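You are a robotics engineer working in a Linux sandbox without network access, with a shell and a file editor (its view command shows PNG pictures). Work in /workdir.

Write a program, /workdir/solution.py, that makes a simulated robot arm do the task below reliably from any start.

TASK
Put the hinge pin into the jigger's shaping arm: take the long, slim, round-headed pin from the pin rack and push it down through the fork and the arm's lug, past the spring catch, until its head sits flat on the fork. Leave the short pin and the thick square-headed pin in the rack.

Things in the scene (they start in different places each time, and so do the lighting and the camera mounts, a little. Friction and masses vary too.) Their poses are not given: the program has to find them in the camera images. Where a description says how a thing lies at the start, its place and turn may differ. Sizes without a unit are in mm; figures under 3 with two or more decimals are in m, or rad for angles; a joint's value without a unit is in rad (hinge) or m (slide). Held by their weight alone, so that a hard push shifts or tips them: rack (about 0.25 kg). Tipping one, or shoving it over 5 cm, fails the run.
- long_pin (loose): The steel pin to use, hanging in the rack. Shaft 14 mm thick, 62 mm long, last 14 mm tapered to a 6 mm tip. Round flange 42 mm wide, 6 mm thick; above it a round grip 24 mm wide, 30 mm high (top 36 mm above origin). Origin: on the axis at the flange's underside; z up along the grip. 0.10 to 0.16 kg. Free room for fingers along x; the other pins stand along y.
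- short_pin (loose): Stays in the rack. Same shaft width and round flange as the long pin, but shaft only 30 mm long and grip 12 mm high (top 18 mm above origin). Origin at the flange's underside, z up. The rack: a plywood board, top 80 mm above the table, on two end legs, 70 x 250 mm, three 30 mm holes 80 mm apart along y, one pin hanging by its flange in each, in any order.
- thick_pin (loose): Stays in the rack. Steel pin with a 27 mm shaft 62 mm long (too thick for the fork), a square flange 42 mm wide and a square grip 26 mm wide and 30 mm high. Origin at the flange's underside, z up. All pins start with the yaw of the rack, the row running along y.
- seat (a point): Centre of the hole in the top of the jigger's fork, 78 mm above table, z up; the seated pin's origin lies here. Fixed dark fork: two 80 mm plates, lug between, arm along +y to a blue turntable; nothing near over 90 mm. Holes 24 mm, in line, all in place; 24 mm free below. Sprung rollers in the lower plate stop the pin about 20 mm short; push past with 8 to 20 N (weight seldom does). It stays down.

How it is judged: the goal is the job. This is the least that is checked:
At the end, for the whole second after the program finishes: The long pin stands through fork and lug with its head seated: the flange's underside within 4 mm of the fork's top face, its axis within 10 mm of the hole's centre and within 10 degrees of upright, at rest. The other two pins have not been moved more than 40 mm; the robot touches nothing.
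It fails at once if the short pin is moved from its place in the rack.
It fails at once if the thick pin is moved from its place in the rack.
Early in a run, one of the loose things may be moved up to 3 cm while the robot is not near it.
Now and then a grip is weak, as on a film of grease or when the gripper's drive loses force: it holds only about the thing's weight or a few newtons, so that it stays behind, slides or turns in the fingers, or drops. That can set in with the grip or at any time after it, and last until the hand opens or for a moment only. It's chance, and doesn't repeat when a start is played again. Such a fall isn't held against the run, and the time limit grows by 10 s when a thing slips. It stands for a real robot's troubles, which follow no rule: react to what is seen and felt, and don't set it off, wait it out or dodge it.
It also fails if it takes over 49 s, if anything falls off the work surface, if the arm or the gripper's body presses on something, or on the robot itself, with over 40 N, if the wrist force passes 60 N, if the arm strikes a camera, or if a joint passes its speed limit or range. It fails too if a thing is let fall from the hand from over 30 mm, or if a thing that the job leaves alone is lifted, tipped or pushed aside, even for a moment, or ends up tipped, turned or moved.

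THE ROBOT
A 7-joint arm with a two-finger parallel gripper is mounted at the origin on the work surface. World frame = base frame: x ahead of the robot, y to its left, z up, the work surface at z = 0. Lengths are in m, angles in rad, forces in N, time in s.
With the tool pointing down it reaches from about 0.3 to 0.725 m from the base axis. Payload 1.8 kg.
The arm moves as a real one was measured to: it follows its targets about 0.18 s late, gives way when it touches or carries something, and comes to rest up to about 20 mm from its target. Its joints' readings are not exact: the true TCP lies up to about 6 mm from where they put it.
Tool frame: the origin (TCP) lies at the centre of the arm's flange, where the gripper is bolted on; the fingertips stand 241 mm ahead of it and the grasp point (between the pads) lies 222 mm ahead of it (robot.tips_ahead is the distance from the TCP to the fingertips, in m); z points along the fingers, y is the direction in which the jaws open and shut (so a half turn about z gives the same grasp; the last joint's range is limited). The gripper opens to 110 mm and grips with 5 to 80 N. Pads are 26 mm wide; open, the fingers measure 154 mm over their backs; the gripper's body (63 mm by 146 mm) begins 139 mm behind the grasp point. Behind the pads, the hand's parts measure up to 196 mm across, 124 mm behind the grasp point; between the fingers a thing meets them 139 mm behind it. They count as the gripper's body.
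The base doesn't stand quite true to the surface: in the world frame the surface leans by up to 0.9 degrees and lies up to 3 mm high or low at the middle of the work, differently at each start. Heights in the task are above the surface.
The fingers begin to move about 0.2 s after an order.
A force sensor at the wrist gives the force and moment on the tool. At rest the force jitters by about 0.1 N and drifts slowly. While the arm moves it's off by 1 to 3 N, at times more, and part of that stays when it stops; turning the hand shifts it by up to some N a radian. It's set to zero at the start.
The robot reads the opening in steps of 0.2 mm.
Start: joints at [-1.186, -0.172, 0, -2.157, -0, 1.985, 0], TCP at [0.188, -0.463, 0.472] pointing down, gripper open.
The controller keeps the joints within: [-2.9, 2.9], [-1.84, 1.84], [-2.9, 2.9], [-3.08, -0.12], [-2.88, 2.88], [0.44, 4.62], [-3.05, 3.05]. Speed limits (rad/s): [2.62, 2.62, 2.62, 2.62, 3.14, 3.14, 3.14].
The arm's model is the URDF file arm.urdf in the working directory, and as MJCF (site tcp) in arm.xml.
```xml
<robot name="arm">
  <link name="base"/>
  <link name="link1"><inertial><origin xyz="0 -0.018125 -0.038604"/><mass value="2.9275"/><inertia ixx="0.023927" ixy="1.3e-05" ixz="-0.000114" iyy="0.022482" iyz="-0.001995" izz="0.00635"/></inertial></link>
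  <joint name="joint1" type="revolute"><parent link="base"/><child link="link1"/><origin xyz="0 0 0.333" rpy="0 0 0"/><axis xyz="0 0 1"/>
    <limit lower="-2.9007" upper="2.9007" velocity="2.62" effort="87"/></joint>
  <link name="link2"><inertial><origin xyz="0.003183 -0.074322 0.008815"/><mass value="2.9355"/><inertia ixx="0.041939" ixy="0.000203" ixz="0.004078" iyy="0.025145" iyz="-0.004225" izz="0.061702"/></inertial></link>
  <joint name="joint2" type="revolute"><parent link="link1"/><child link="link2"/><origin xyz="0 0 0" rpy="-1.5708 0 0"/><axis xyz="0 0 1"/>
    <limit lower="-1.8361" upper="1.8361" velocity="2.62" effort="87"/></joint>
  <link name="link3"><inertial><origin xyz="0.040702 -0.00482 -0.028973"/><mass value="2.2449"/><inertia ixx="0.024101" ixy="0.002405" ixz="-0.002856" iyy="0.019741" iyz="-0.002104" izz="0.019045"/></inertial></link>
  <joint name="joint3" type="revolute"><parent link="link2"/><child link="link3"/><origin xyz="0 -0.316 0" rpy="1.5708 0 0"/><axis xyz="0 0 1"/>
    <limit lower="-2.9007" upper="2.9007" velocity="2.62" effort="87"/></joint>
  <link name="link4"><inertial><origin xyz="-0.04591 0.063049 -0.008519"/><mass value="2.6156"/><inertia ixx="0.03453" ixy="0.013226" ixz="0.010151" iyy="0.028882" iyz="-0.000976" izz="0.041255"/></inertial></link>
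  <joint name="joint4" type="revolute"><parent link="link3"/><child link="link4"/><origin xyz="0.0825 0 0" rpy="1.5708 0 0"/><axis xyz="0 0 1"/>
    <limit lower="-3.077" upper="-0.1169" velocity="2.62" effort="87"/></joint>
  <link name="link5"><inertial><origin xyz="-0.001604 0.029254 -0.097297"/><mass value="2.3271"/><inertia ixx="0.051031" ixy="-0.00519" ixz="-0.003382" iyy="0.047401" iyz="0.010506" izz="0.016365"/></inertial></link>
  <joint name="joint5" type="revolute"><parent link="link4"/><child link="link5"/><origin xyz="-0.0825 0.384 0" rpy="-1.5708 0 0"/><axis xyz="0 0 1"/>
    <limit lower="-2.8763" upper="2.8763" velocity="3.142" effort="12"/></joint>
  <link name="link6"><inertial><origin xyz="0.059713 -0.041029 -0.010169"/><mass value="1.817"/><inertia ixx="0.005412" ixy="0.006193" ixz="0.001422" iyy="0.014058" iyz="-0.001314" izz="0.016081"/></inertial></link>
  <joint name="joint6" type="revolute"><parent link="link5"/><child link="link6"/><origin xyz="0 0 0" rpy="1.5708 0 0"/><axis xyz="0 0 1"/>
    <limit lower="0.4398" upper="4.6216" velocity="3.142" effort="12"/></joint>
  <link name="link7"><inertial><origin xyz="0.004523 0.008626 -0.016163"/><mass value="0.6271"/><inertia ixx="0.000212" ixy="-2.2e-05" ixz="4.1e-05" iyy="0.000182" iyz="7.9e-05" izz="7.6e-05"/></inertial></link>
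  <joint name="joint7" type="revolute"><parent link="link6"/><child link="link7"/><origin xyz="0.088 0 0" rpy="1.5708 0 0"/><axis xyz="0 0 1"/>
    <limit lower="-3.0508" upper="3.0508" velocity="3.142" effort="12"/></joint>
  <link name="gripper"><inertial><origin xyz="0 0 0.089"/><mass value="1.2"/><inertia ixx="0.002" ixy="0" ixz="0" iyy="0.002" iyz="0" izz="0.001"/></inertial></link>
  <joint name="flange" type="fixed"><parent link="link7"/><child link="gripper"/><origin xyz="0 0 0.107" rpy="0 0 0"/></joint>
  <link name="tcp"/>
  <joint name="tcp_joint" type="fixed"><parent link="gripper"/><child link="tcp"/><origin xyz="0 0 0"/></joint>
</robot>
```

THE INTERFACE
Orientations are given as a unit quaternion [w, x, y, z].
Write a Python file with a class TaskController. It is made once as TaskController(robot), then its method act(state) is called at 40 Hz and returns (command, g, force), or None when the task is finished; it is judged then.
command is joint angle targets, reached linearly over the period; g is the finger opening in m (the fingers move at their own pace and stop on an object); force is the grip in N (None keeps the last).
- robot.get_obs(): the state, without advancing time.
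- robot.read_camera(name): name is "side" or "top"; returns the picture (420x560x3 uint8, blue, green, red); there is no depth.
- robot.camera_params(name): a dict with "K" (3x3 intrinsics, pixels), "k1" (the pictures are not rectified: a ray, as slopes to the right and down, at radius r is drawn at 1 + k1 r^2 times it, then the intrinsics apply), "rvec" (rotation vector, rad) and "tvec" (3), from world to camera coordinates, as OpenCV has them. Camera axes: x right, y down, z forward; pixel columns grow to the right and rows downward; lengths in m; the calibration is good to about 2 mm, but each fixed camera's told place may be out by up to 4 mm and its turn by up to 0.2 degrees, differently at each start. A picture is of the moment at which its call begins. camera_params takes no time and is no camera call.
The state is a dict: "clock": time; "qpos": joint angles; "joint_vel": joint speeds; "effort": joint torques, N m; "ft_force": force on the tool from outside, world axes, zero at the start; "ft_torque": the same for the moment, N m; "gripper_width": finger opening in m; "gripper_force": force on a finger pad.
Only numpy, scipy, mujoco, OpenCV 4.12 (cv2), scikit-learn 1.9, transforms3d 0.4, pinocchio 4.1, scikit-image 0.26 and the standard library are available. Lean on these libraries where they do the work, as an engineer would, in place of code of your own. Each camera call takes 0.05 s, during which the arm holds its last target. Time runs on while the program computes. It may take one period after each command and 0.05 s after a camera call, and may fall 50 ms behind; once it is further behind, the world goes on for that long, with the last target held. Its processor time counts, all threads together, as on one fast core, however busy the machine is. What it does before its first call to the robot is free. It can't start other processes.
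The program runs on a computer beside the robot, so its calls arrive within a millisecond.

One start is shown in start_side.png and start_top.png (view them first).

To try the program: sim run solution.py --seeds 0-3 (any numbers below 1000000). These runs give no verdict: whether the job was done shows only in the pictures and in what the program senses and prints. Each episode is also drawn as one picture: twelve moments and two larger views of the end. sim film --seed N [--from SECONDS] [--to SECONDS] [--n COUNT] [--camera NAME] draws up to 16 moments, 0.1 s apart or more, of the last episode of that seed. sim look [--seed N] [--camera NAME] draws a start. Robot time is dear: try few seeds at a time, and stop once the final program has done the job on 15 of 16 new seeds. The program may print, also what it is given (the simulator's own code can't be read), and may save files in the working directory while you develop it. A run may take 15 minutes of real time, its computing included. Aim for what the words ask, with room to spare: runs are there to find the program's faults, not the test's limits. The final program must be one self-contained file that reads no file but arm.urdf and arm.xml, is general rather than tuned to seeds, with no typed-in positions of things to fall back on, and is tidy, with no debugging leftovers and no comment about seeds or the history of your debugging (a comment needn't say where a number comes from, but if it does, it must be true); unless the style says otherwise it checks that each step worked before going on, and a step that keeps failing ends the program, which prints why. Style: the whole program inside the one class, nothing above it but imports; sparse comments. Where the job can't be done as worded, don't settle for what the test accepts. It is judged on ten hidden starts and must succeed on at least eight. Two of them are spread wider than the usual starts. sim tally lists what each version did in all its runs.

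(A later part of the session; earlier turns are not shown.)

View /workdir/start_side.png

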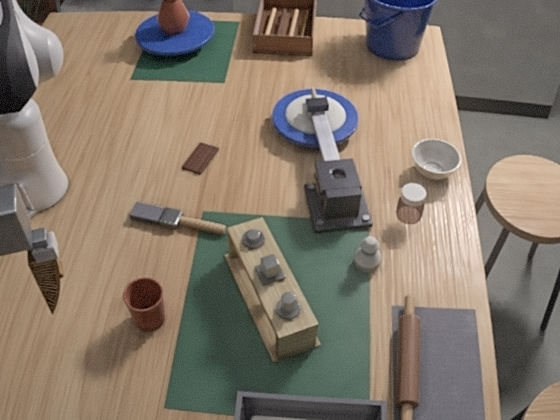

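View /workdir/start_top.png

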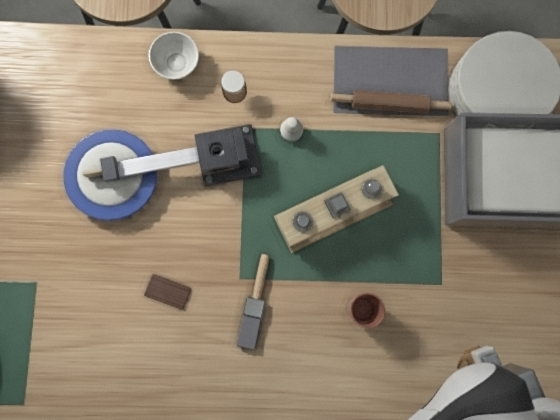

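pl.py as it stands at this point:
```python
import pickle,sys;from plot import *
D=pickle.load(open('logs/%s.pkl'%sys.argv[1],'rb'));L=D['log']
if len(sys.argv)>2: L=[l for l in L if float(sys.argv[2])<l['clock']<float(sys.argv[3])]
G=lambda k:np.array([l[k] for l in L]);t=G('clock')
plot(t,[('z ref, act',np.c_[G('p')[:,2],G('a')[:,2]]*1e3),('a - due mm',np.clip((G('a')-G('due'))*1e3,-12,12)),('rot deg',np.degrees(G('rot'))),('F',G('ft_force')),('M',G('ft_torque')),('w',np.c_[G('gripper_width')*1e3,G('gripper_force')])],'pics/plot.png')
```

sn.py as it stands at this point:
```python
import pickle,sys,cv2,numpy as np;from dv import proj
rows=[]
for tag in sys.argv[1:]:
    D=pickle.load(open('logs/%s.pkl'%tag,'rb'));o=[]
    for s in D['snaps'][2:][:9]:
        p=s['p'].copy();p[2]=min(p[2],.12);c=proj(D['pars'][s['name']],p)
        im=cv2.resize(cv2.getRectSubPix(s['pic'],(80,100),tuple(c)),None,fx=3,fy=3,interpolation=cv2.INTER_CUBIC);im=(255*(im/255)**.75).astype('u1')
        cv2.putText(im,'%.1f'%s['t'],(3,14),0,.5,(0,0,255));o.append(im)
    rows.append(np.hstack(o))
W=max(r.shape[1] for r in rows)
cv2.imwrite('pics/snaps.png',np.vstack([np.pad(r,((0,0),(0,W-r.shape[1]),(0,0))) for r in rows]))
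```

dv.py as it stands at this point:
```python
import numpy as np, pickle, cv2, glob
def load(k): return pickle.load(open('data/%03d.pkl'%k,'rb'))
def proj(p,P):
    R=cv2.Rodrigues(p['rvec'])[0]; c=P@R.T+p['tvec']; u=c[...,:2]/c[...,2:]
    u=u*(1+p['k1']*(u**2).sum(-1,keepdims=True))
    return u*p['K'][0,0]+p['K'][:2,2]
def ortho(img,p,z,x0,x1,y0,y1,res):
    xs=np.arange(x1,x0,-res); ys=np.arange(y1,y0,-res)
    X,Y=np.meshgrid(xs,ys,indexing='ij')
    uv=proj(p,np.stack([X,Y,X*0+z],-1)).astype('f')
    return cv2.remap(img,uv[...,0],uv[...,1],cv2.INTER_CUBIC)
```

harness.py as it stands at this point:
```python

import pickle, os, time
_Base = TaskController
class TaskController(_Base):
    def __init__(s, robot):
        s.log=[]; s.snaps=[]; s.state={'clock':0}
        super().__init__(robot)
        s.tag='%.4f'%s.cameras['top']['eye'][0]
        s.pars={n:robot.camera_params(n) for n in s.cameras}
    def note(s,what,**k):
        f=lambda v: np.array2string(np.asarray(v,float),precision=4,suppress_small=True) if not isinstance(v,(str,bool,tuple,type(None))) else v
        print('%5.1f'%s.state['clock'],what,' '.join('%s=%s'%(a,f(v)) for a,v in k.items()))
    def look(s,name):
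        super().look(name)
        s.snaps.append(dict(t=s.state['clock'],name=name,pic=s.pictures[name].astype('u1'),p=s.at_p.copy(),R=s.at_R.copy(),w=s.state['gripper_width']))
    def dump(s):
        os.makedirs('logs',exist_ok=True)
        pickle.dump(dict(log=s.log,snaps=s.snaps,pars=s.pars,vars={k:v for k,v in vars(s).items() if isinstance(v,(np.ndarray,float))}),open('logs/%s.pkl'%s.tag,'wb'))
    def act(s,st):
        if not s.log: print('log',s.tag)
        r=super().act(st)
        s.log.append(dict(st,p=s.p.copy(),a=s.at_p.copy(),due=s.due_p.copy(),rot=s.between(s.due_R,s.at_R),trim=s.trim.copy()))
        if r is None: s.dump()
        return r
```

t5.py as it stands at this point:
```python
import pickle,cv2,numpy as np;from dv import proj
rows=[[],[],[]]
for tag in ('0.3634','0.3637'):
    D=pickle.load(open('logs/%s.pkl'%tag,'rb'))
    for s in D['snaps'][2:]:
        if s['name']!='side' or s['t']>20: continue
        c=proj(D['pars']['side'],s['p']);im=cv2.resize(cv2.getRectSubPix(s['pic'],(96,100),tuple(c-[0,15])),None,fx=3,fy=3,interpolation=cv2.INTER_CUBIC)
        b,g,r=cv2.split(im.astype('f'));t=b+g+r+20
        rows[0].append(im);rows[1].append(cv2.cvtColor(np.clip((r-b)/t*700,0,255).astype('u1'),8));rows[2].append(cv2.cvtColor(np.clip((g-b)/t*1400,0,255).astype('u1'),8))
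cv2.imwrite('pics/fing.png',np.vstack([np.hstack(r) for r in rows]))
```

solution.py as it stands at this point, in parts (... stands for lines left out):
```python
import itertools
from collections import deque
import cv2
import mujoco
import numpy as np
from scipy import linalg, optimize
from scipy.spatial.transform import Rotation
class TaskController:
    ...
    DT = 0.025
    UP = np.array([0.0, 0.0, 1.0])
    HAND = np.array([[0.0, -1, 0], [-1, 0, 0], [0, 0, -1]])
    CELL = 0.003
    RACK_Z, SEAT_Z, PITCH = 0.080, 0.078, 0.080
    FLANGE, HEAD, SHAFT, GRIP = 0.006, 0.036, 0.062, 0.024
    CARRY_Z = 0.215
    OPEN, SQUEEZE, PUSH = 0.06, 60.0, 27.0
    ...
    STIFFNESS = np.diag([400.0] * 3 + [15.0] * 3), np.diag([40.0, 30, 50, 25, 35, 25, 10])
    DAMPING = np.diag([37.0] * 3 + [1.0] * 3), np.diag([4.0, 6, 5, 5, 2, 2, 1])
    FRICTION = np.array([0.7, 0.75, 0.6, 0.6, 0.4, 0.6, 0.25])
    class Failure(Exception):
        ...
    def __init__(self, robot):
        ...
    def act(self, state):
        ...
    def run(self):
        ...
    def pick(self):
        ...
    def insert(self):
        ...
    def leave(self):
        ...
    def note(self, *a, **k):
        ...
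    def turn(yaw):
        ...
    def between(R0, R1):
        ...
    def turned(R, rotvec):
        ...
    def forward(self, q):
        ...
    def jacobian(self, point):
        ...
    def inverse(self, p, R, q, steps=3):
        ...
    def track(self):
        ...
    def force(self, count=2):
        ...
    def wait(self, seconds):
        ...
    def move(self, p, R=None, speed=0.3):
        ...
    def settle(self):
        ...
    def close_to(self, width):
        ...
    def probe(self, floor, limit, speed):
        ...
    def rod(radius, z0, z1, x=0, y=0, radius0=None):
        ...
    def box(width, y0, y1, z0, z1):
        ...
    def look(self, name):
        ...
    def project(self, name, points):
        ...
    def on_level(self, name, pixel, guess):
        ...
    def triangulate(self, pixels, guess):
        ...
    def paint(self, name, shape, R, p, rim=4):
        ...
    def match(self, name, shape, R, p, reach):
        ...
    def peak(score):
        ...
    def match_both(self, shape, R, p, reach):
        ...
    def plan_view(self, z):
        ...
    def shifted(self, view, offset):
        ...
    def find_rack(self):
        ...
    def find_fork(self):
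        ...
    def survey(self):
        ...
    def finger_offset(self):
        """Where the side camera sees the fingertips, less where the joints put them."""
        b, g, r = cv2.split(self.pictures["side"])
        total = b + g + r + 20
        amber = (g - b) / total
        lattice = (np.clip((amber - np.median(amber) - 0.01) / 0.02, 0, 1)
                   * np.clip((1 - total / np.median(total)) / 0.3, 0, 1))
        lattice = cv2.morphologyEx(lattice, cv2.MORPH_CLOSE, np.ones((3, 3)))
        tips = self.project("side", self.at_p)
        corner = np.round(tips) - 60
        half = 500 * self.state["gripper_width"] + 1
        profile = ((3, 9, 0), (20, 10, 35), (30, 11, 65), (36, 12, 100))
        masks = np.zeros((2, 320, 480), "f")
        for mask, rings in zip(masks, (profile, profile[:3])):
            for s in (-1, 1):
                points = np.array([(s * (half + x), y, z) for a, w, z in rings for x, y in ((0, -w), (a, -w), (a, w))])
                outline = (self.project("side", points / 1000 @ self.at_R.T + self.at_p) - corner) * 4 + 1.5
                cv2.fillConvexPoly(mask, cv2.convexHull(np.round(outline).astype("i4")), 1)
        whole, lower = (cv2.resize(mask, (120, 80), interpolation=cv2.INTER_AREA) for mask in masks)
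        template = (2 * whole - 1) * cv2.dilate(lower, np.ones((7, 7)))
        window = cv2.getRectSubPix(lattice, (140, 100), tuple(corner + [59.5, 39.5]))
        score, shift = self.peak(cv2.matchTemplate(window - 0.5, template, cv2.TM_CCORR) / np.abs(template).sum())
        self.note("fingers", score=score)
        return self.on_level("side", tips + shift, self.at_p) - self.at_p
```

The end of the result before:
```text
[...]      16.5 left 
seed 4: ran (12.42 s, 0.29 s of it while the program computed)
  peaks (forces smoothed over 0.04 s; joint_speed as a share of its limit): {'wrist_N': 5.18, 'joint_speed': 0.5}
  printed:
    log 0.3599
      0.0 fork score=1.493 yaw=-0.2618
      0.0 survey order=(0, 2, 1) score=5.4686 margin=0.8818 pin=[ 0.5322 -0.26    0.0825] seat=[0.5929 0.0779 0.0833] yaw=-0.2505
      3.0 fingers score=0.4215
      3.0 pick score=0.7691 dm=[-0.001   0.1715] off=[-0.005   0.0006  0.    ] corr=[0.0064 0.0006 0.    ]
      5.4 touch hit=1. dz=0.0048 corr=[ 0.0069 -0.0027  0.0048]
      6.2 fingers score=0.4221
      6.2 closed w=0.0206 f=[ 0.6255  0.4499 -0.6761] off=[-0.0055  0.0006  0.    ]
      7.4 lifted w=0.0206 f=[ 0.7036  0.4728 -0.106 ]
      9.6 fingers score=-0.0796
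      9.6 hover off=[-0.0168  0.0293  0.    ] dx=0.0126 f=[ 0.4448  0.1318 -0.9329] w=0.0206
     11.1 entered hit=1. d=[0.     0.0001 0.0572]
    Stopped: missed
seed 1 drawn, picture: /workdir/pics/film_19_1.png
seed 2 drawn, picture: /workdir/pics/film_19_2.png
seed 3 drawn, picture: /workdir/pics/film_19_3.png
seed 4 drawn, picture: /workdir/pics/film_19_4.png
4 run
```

```bash
cd /workdir; python3 pl.py 0.3637; python3 sn.py 0.3637 0.3544 0.3521 0.3599
```

View /workdir/pics/plot.png

View /workdir/pics/snaps.png

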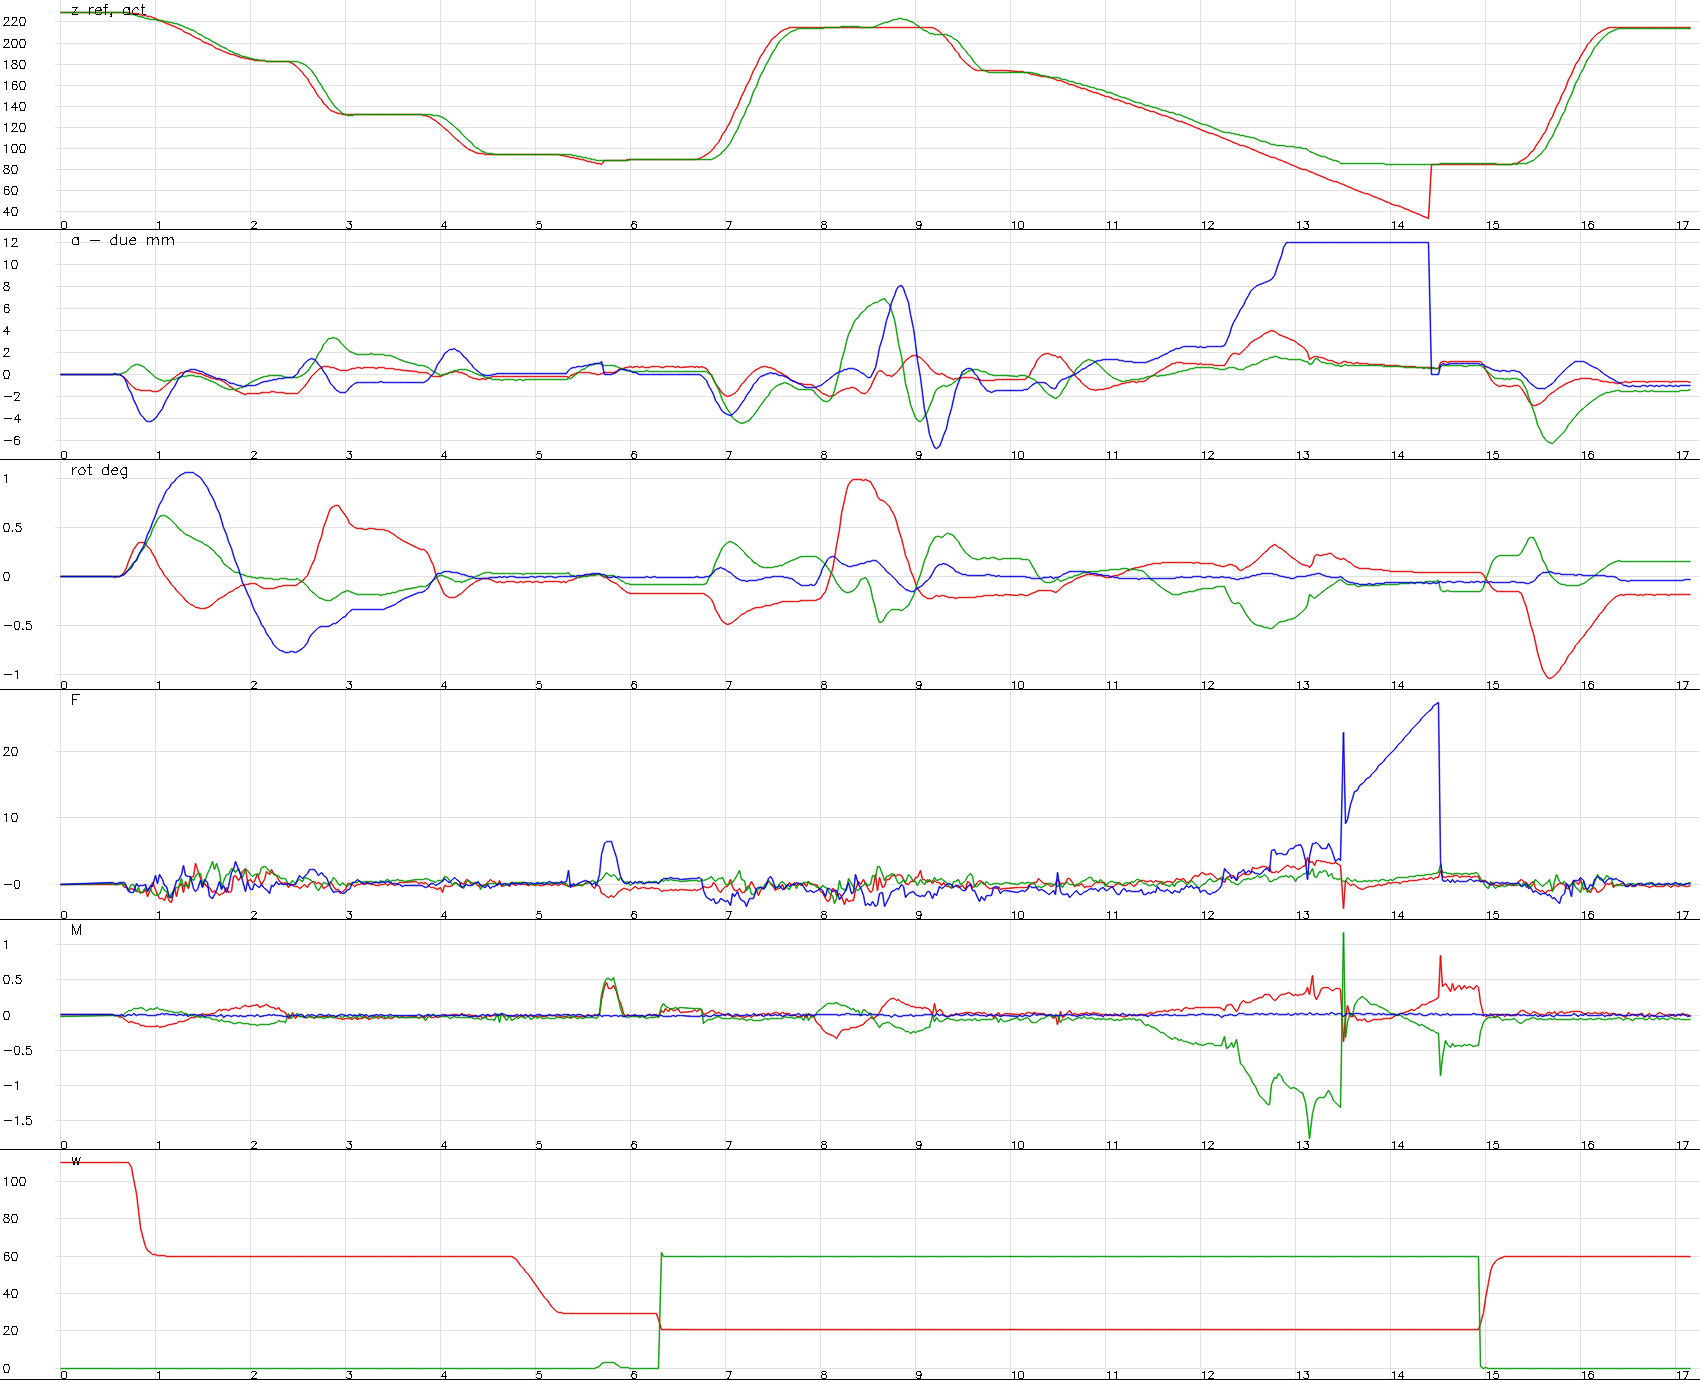

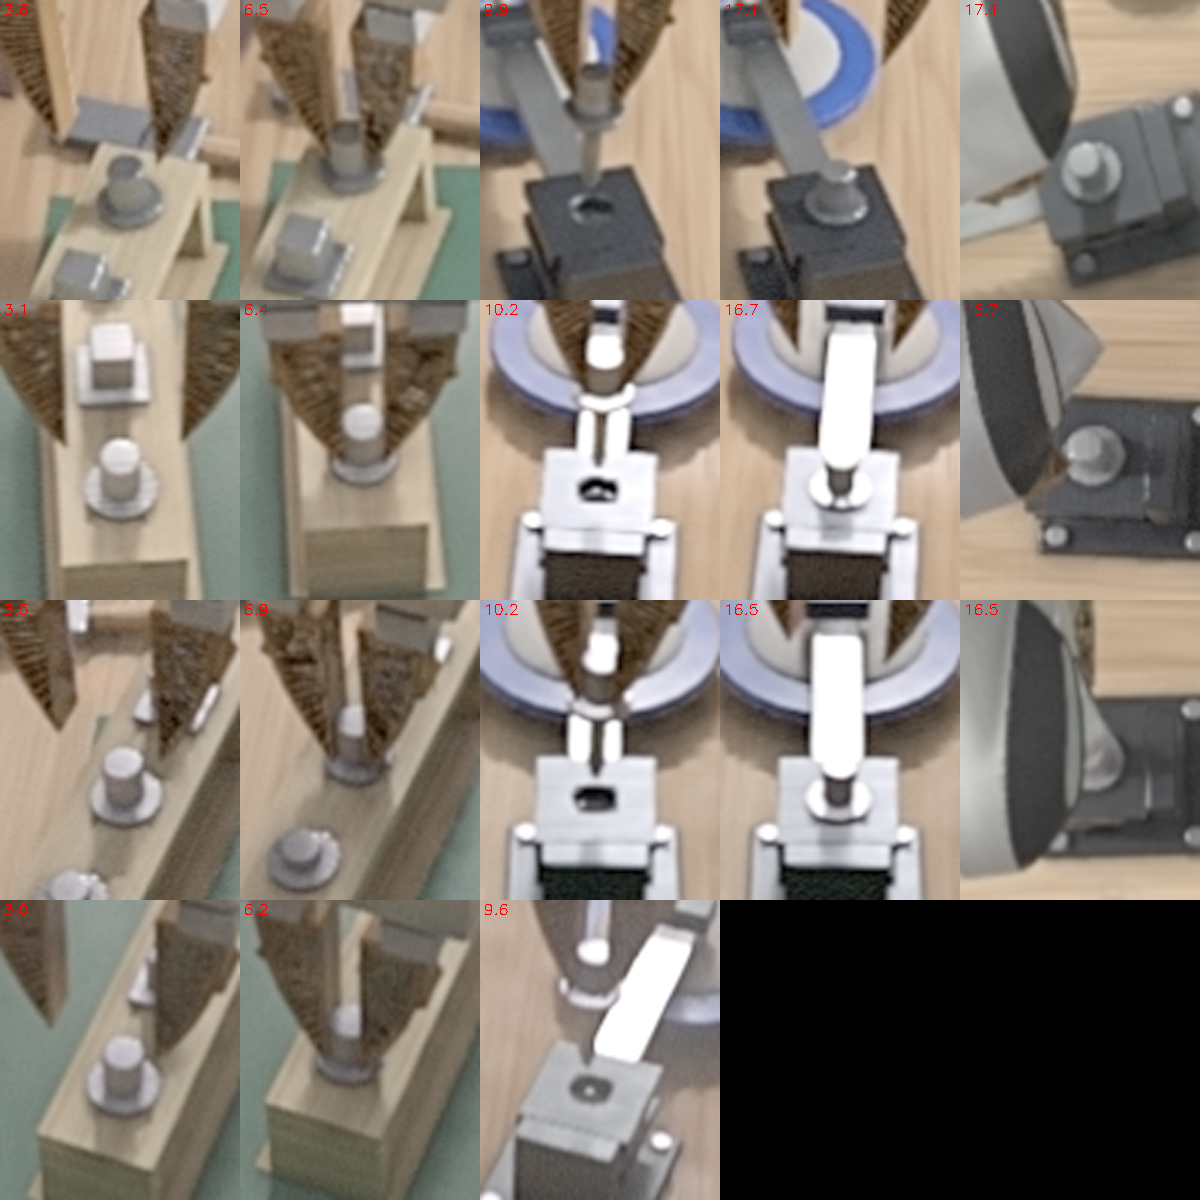

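```bash
cd /workdir; cat > ed2.py <<'E'
s=open('solution.py').read()
def cut(a,b,new):
    global s
    i=s.index(a);j=s.index(b,i) if b else len(s);s=s[:i]+new+s[j:]
cut('        b, g, r = cv2.split(self.pictures["side"])','        lattice = cv2.morph','''        picture = self.pictures["side"]
        veil = cv2.blur(cv2.erode(cv2.blur(picture[..., 0], (5, 5)), np.ones((61, 61))), (31, 31))
        b, g, r = cv2.split(np.maximum(picture - np.maximum(veil - 12, 0)[..., None], 0))
        total = b + g + r + 20
        amber = (g - b) / total
        lattice = (np.clip((amber - np.median(amber) - 0.01) / 0.02, 0, 1)
                   * np.clip((1 - total / np.median(total)) / 0.3, 0, 1))
        self.lat = lattice
''')
open('try.py','w').write(s)
E
python3 ed2.py; cat > t8.py <<'E'
import pickle,cv2,numpy as np,sys,importlib
T=importlib.import_module('try').TaskController
np.set_printoptions(precision=4,suppress=True,linewidth=200)
class Rb:
    tips_ahead=.2413
    def __init__(s,p): s.p=p
    def camera_params(s,n): return s.p[n]
    def get_obs(s): return dict(qpos=[-1.186,-.172,0,-2.157,0,1.985,0])
o=[]
for tag in sys.argv[1:]:
    D=pickle.load(open('logs/%s.pkl'%tag,'rb'))
    for s in D['snaps'][2:]:
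        if s['name']!='side' or s['t']>12: continue
        c=T(Rb(D['pars']));c.pictures['side']=s['pic'].astype('f');c.at_p,c.at_R,c.state=s['p'],s['R'],dict(gripper_width=s['w']);c.note=lambda w,**k:print(tag,k,end=' ')
        print(c.finger_offset());u=c.project('side',s['p'])
        o.append(cv2.resize(cv2.getRectSubPix((c.lat*255).astype('u1'),(120,90),tuple(u-[0,25])),None,fx=2,fy=2))
while len(o)%6: o.append(o[0]*0)
cv2.imwrite('pics/fing.png',np.vstack([np.hstack(o[i:i+6]) for i in range(0,len(o),6)]))
E
python3 t8.py 0.3637 0.3544 0.3521 0.3599
cat > drop.py <<'E'

_B2=TaskController
class TaskController(_B2):
    def run(s):
        s.survey()
        yield from s.pick()
        goal=s.seat+s.held; g=s.move(np.r_[goal[:2],s.CARRY_Z]); p0=s.p; frac=.05+.8*((float(s.tag)*1e4*.618)%1)
        for _ in g:
            if np.linalg.norm(s.p-p0)>frac*np.linalg.norm((goal-p0)[:2]): s.jaws=.03
            yield
        yield from s.move(*s.park); yield from s.wait(.3)
        for _ in range(2):
            s.look('top'); s.look('side'); yield from s.wait(.8)
E
cat solution.py harness.py drop.py > dev.py; sim run dev.py --seeds 5-10 | grep -v fingers
```

View /workdir/pics/fing.png

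```text
0.3637 {'score': 0.28794318437576294} [-0.0041  0.0047  0.    ]
0.3637 {'score': 0.32489219307899475} [-0.0028  0.0026  0.    ]
0.3637 {'score': 0.38516688346862793} [-0.0012  0.0035  0.    ]
0.3544 {'score': 0.48135557770729065} [0.0012 0.0044 0.    ]
0.3544 {'score': 0.444155752658844} [0.0012 0.0047 0.    ]
0.3544 {'score': 0.40243813395500183} [0.0002 0.0116 0.    ]
0.3521 {'score': 0.3202723562717438} [-0.0021  0.0034  0.    ]
0.3521 {'score': 0.3336085379123688} [-0.0018  0.002   0.    ]
0.3521 {'score': 0.4317028224468231} [-0.0018  0.0056  0.    ]
0.3599 {'score': 0.4428742825984955} [-0.0055  0.0011  0.    ]
0.3599 {'score': 0.43439754843711853} [-0.0058  0.0012  0.    ]
0.3599 {'score': 0.01656377501785755} [-0.0161  0.0294  0.    ]
seed 5: ran (15.44 s, 0.32 s of it while the program computed)
  peaks (forces smoothed over 0.04 s; joint_speed as a share of its limit): {'wrist_N': 5.15, 'joint_speed': 0.43}
  printed:
    log 0.3573
      0.0 fork score=1.3168 yaw=-0.1309
      0.0 survey order=(0, 2, 1) score=4.9839 margin=0.422 pin=[ 0.4377 -0.2344  0.076 ] seat=[0.5296 0.1671 0.0819] yaw=-0.0587
      2.8 pick score=0.7648 dm=[ 0.1238 -0.1272] off=[-0.0036  0.0017  0.    ] corr=[ 0.0051 -0.0028  0.    ]
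      5.3 touch hit=1. dz=0.0014 corr=[ 0.0053 -0.0039  0.0014]
      6.1 closed w=0.0206 f=[ 0.4702 -0.5982  0.5334] off=[-0.0039  0.0007  0.    ]
      7.4 lifted w=0.0206 f=[ 0.2508 -0.5254 -0.2648]
seed 6: ran (15.82 s, 0.27 s of it while the program computed)
  peaks (forces smoothed over 0.04 s; joint_speed as a share of its limit): {'wrist_N': 3.99, 'joint_speed': 0.46}
  printed:
    log 0.3984
      0.0 fork score=1.3654 yaw=-0.0785
      0.0 survey order=(0, 2, 1) score=4.8217 margin=0.5379 pin=[ 0.6564 -0.2048  0.0824] seat=[0.4964 0.143  0.0837] yaw=-0.1845
      3.5 pick score=0.7511 dm=[-0.0163 -0.0331] off=[-0.0015  0.0004  0.    ] corr=[0.0055 0.0018 0.    ]
      5.9 touch hit=1. dz=0.0031 corr=[ 0.0053 -0.0006  0.0031]
      6.7 closed w=0.0206 f=[ 0.1156  0.092  -0.5124] off=[-0.0017  0.0015  0.    ]
      8.0 lifted w=0.0206 f=[-0.2243 -0.155   0.186 ]
seed 7: ran (15.46 s, 0.31 s of it while the program computed)
  peaks (forces smoothed over 0.04 s; joint_speed as a share of its limit): {'wrist_N': 4.65, 'joint_speed': 0.44}
  printed:
    log 0.3366
      0.0 fork score=1.5596 yaw=-0.0524
      0.0 survey order=(0, 2, 1) score=5.3454 margin=0.8314 pin=[ 0.5044 -0.27    0.0815] seat=[0.5489 0.1296 0.0859] yaw=-0.046
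      2.9 pick score=0.8229 dm=[0.0584 0.0306] off=[-0.0048  0.0026  0.    ] corr=[ 0.0045 -0.0021  0.    ]
      5.5 touch hit=1. dz=0.0008 corr=[ 0.0046 -0.0027  0.0008]
      6.3 closed w=0.0203 f=[0.0452 0.0368 0.6113] off=[-0.005   0.0016  0.    ]
      7.5 lifted w=0.0005 f=[-0.0522  0.0434  0.6185]
seed 8: ran (15.36 s, 0.31 s of it while the program computed)
  peaks (forces smoothed over 0.04 s; joint_speed as a share of its limit): {'wrist_N': 5.07, 'joint_speed': 0.54}
  printed:
    log 0.3855
      0.0 fork score=1.3761 yaw=0.0524
      0.0 survey order=(0, 1, 2) score=5.4373 margin=0.927 pin=[ 0.5238 -0.2453  0.0758] seat=[0.6363 0.1046 0.0751] yaw=-0.3421
      3.0 pick score=0.8246 dm=[-0.0965  0.0207] off=[-0.0031 -0.0027  0.    ] corr=[0.0017 0.0004 0.    ]
      5.4 touch hit=1. dz=0.0045 corr=[ 0.0022 -0.0027  0.0045]
      6.2 closed w=0.0206 f=[ 0.0582  0.0881 -0.4419] off=[-0.0036 -0.0042  0.    ]
      7.5 lifted w=0.0206 f=[-0.0847  0.2856 -1.073 ]
seed 9: ran (15.33 s, 0.28 s of it while the program computed)
  peaks (forces smoothed over 0.04 s; joint_speed as a share of its limit): {'wrist_N': 5.72, 'joint_speed': 0.36}
  printed:
    log 0.3689
      0.0 fork score=1.5337 yaw=0.1833
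      0.0 survey order=(1, 0, 2) score=4.641 margin=0.62 pin=[ 0.4525 -0.2074  0.0831] seat=[0.6027 0.1228 0.0812] yaw=0.2792
      2.8 pick score=0.7952 dm=[-0.0042 -0.0409] off=[-0.0049  0.0023  0.    ] corr=[-0.0021 -0.0031  0.    ]
      5.4 touch hit=1. dz=0.0009 corr=[-0.0019 -0.0038  0.0009]
      6.2 closed w=0.0206 f=[-0.3965 -0.3272  0.6306] off=[-0.0054  0.0021  0.    ]
      7.5 lifted w=0.0198 f=[-0.1465 -0.7634 -0.6382]
seed 10: ran (14.59 s, 0.27 s of it while the program computed)
  peaks (forces smoothed over 0.04 s; joint_speed as a share of its limit): {'wrist_N': 5.19, 'joint_speed': 0.47}
  printed:
    log 0.3966
      0.0 fork score=0.934 yaw=-0.288
      0.0 survey order=(0, 2, 1) score=5.2379 margin=0.7269 pin=[ 0.3955 -0.3698  0.0874] seat=[0.515  0.01   0.0904] yaw=-0.0453
      2.4 pick score=0.7558 dm=[-0.0255  0.0448] off=[-0.0039  0.0052  0.    ] corr=[ 0.0031 -0.0024  0.    ]
      5.0 touch hit=1. dz=0.0001 corr=[ 0.0031 -0.0024  0.0001]
      5.8 closed w=0.0206 f=[-0.8119  0.0833  0.3937] off=[-0.0048  0.0066  0.    ]
      7.1 lifted w=0.0206 f=[-0.0117  0.0507 -0.8064]
seed 5 drawn, picture: /workdir/pics/film_25_5.png
seed 6 drawn, picture: /workdir/pics/film_25_6.png
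seed 7 drawn, picture: /workdir/pics/film_25_7.png
seed 8 drawn, picture: /workdir/pics/film_25_8.png
seed 9 drawn, picture: /workdir/pics/film_25_9.png
seed 10 drawn, picture: /workdir/pics/film_25_10.png
6 run
```

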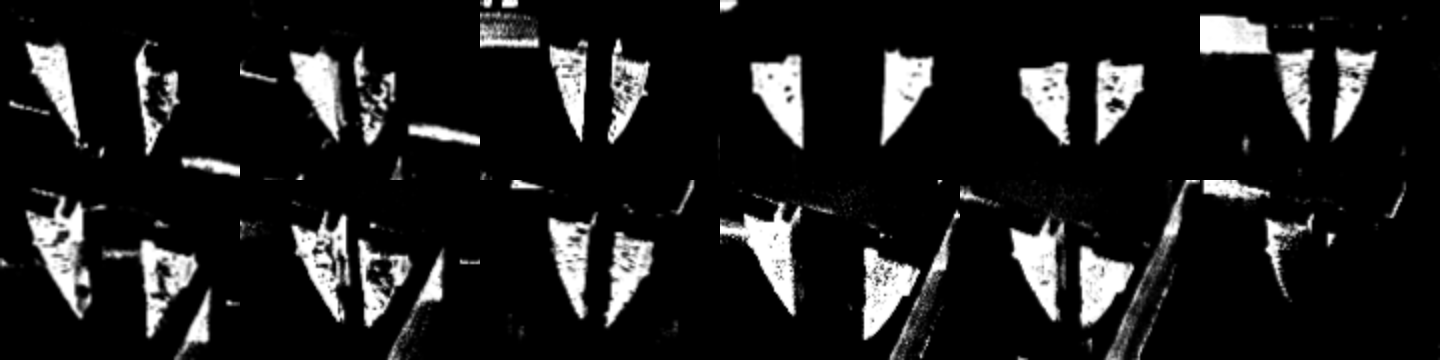

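```bash
cd /workdir; rm try.py; cat > dr.py <<'E'
import pickle,sys,cv2,numpy as np;from dv import proj
rows=[]
for tag in sys.argv[1:]:
    D=pickle.load(open('logs/%s.pkl'%tag,'rb'));o=[];V=D['vars'];m=(V['pin']+V['seat'])/2
    for s in D['snaps'][-4:]:
        c=proj(D['pars'][s['name']],m)
        o.append(cv2.resize(cv2.getRectSubPix(s['pic'],(280 if s['name']=='top' else 200,200),tuple(c)),None,fx=1.6,fy=1.6,interpolation=cv2.INTER_CUBIC))
    rows.append(np.hstack(o))
cv2.imwrite('pics/snaps.png',np.vstack(rows))
E
python3 dr.py 0.3573 0.3984 0.3366 0.3855 0.3689 0.3966
python3 -c "
import pickle,numpy as np
for tag in ('0.3366','0.3689'):
    L=pickle.load(open('logs/%s.pkl'%tag,'rb'))['log']
    for l in L[::2]:
        if 5.8<l['clock']<8.8: print('%.2f z=%.1f w=%.1f gf=%.1f fz=%.1f'%(l['clock'],l['a'][2]*1e3,l['gripper_width']*1e3,l['gripper_force'],l['ft_force'][2]),end=' | ')
    print();print()
"
```

View /workdir/pics/snaps.png

```text
5.81 z=88.2 w=29.0 gf=0.3 fz=0.4 | 5.86 z=88.2 w=29.0 gf=0.3 fz=0.6 | 5.91 z=88.2 w=29.0 gf=0.3 fz=0.7 | 5.96 z=88.2 w=29.0 gf=0.3 fz=0.5 | 6.01 z=88.2 w=29.0 gf=0.3 fz=0.4 | 6.06 z=88.3 w=20.6 gf=62.5 fz=1.2 | 6.11 z=88.3 w=20.6 gf=60.0 fz=0.8 | 6.16 z=88.3 w=20.6 gf=60.0 fz=0.8 | 6.21 z=88.3 w=20.6 gf=60.0 fz=0.6 | 6.26 z=88.2 w=20.3 gf=25.0 fz=0.4 | 6.41 z=88.3 w=23.0 gf=3.4 fz=-0.1 | 6.46 z=88.3 w=23.0 gf=3.4 fz=0.0 | 6.51 z=88.3 w=23.0 gf=3.4 fz=-0.5 | 6.56 z=88.8 w=23.0 gf=3.4 fz=-0.9 | 6.61 z=90.3 w=23.0 gf=3.4 fz=-0.3 | 6.66 z=93.1 w=22.8 gf=3.4 fz=-0.3 | 6.71 z=97.4 w=22.6 gf=3.4 fz=-2.3 | 6.76 z=103.3 w=22.2 gf=3.4 fz=-1.7 | 6.81 z=110.6 w=21.5 gf=3.4 fz=-0.7 | 6.86 z=119.1 w=16.0 gf=0.0 fz=-0.4 | 6.91 z=128.7 w=5.5 gf=0.0 fz=-0.6 | 6.96 z=139.1 w=2.0 gf=0.0 fz=0.6 | 7.01 z=149.7 w=0.7 gf=0.0 fz=-0.1 | 7.06 z=160.3 w=0.5 gf=0.0 fz=1.3 | 7.11 z=170.5 w=0.5 gf=0.0 fz=0.6 | 7.16 z=180.0 w=0.5 gf=0.0 fz=0.4 | 7.21 z=188.6 w=0.5 gf=0.0 fz=0.7 | 7.26 z=196.0 w=0.5 gf=0.0 fz=1.1 | 7.31 z=202.0 w=0.5 gf=0.0 fz=1.6 |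 7.36 z=206.7 w=0.5 gf=0.0 fz=0.6 | 7.41 z=210.2 w=0.5 gf=0.0 fz=0.9 | 7.46 z=212.3 w=0.5 gf=0.0 fz=0.5 | 7.51 z=213.4 w=0.5 gf=0.0 fz=0.7 | 7.56 z=213.8 w=0.5 gf=0.0 fz=0.2 | 7.61 z=213.7 w=0.5 gf=0.0 fz=-0.2 | 7.66 z=213.8 w=0.5 gf=0.0 fz=-0.2 | 7.71 z=213.8 w=0.5 gf=0.0 fz=-0.0 | 7.76 z=214.1 w=0.5 gf=0.0 fz=-0.5 | 7.81 z=214.5 w=0.5 gf=0.0 fz=0.3 | 7.86 z=214.9 w=0.5 gf=0.0 fz=0.5 | 7.91 z=215.2 w=0.5 gf=0.0 fz=0.0 | 7.96 z=215.5 w=0.5 gf=0.0 fz=0.8 | 8.01 z=215.8 w=0.5 gf=0.0 fz=0.9 | 8.06 z=215.9 w=0.5 gf=0.0 fz=1.3 | 8.11 z=216.0 w=0.5 gf=0.0 fz=-0.6 | 8.16 z=216.0 w=0.5 gf=0.0 fz=-1.1 | 8.21 z=216.0 w=0.5 gf=0.0 fz=-0.3 | 8.26 z=215.9 w=0.5 gf=0.0 fz=1.7 | 8.31 z=215.8 w=9.6 gf=0.0 fz=-0.9 | 8.36 z=215.7 w=22.4 gf=0.0 fz=-3.1 | 8.41 z=215.6 w=27.4 gf=0.0 fz=-0.5 | 8.46 z=215.5 w=29.0 gf=0.0 fz=-0.7 | 8.51 z=215.4 w=29.7 gf=0.0 fz=0.7 | 8.56 z=215.1 w=29.9 gf=0.0 fz=-1.1 | 8.61 z=214.9 w=29.9 gf=0.0 fz=0.9 | 8.66 z=214.7 w=29.9 gf=0.0 fz=-0.0 | 8.71 z=214.7 w=30.1 gf=0.0 fz=-2.4 | 8.76 z=214.7 w=30.1 gf=0.0 fz=0.6 | 

5.83 z=89.2 w=29.0 gf=0.1 fz=-0.2 | 5.88 z=89.2 w=29.0 gf=0.1 fz=-0.2 | 5.93 z=89.2 w=29.0 gf=0.1 fz=-0.2 | 5.98 z=89.2 w=20.6 gf=62.2 fz=1.2 | 6.03 z=89.2 w=20.6 gf=60.0 fz=0.6 | 6.08 z=89.2 w=20.6 gf=60.0 fz=0.6 | 6.13 z=89.2 w=20.6 gf=60.0 fz=0.6 | 6.18 z=89.2 w=20.6 gf=60.0 fz=0.7 | 6.33 z=89.2 w=20.6 gf=60.0 fz=0.5 | 6.38 z=89.2 w=20.6 gf=60.0 fz=0.6 | 6.43 z=89.3 w=20.6 gf=60.0 fz=-1.5 | 6.48 z=89.7 w=20.6 gf=60.0 fz=-2.1 | 6.53 z=90.9 w=20.6 gf=60.0 fz=-2.7 | 6.58 z=93.3 w=20.6 gf=60.0 fz=-3.3 | 6.63 z=97.3 w=20.6 gf=60.0 fz=-3.3 | 6.68 z=102.9 w=20.6 gf=60.0 fz=-3.8 | 6.73 z=110.0 w=20.6 gf=60.0 fz=-3.0 | 6.78 z=118.5 w=20.6 gf=60.0 fz=-3.5 | 6.83 z=128.1 w=20.6 gf=60.0 fz=-2.2 | 6.88 z=138.3 w=20.6 gf=60.0 fz=-2.3 | 6.93 z=149.0 w=20.6 gf=60.0 fz=-0.6 | 6.98 z=159.6 w=20.6 gf=60.0 fz=-0.4 | 7.03 z=169.8 w=20.6 gf=60.0 fz=-1.6 | 7.08 z=179.4 w=20.6 gf=60.0 fz=-2.4 | 7.13 z=188.0 w=20.6 gf=60.0 fz=-1.5 | 7.18 z=195.4 w=20.6 gf=60.0 fz=-0.4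 | 7.23 z=201.5 w=20.6 gf=60.0 fz=-1.3 | 7.28 z=206.3 w=20.6 gf=60.0 fz=-1.3 | 7.33 z=209.8 w=20.6 gf=60.0 fz=-0.1 | 7.38 z=212.0 w=20.6 gf=60.0 fz=-0.5 | 7.43 z=213.2 w=19.4 gf=39.3 fz=-0.8 | 7.48 z=213.5 w=19.9 gf=32.6 fz=-1.3 | 7.53 z=213.5 w=20.1 gf=31.9 fz=-1.7 | 7.58 z=213.5 w=20.1 gf=31.8 fz=-1.6 | 7.63 z=213.5 w=20.1 gf=31.8 fz=-1.5 | 7.68 z=213.5 w=20.1 gf=31.8 fz=-1.4 | 7.73 z=213.5 w=20.1 gf=31.8 fz=-0.9 | 7.78 z=213.5 w=20.1 gf=31.8 fz=-1.8 | 7.83 z=213.5 w=20.1 gf=31.8 fz=-3.0 | 7.88 z=213.8 w=20.1 gf=31.8 fz=-3.4 | 7.93 z=214.3 w=20.1 gf=31.8 fz=-1.8 | 7.98 z=214.9 w=20.1 gf=31.8 fz=-2.1 | 8.03 z=215.5 w=20.1 gf=31.8 fz=-2.4 | 8.08 z=215.9 w=20.1 gf=31.8 fz=-0.9 | 8.13 z=216.2 w=20.1 gf=31.8 fz=-1.7 | 8.18 z=216.3 w=20.1 gf=31.8 fz=-2.7 | 8.23 z=216.3 w=20.1 gf=31.8 fz=-3.0 | 8.28 z=216.1 w=20.1 gf=31.8 fz=-1.4 | 8.33 z=215.8 w=20.1 gf=31.8 fz=-1.5 | 8.38 z=215.4 w=20.1 gf=31.8 fz=-2.6 | 8.43 z=215.1 w=20.1 gf=31.8 fz=-2.8 | 8.48 z=214.8 w=20.1 gf=31.8 fz=-0.2 | 8.53 z=214.6 w=20.1 gf=31.8 fz=0.1 | 8.58 z=214.6 w=20.1 gf=31.8 fz=-1.2 | 8.63 z=214.8 w=26.0 gf=0.0 fz=-1.5 | 8.68 z=215.5 w=28.7 gf=0.0 fz=-0.9 | 8.73 z=216.3 w=29.5 gf=0.0 fz=-0.0 | 8.78 z=217.2 w=29.9 gf=0.0 fz=0.1 |
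```

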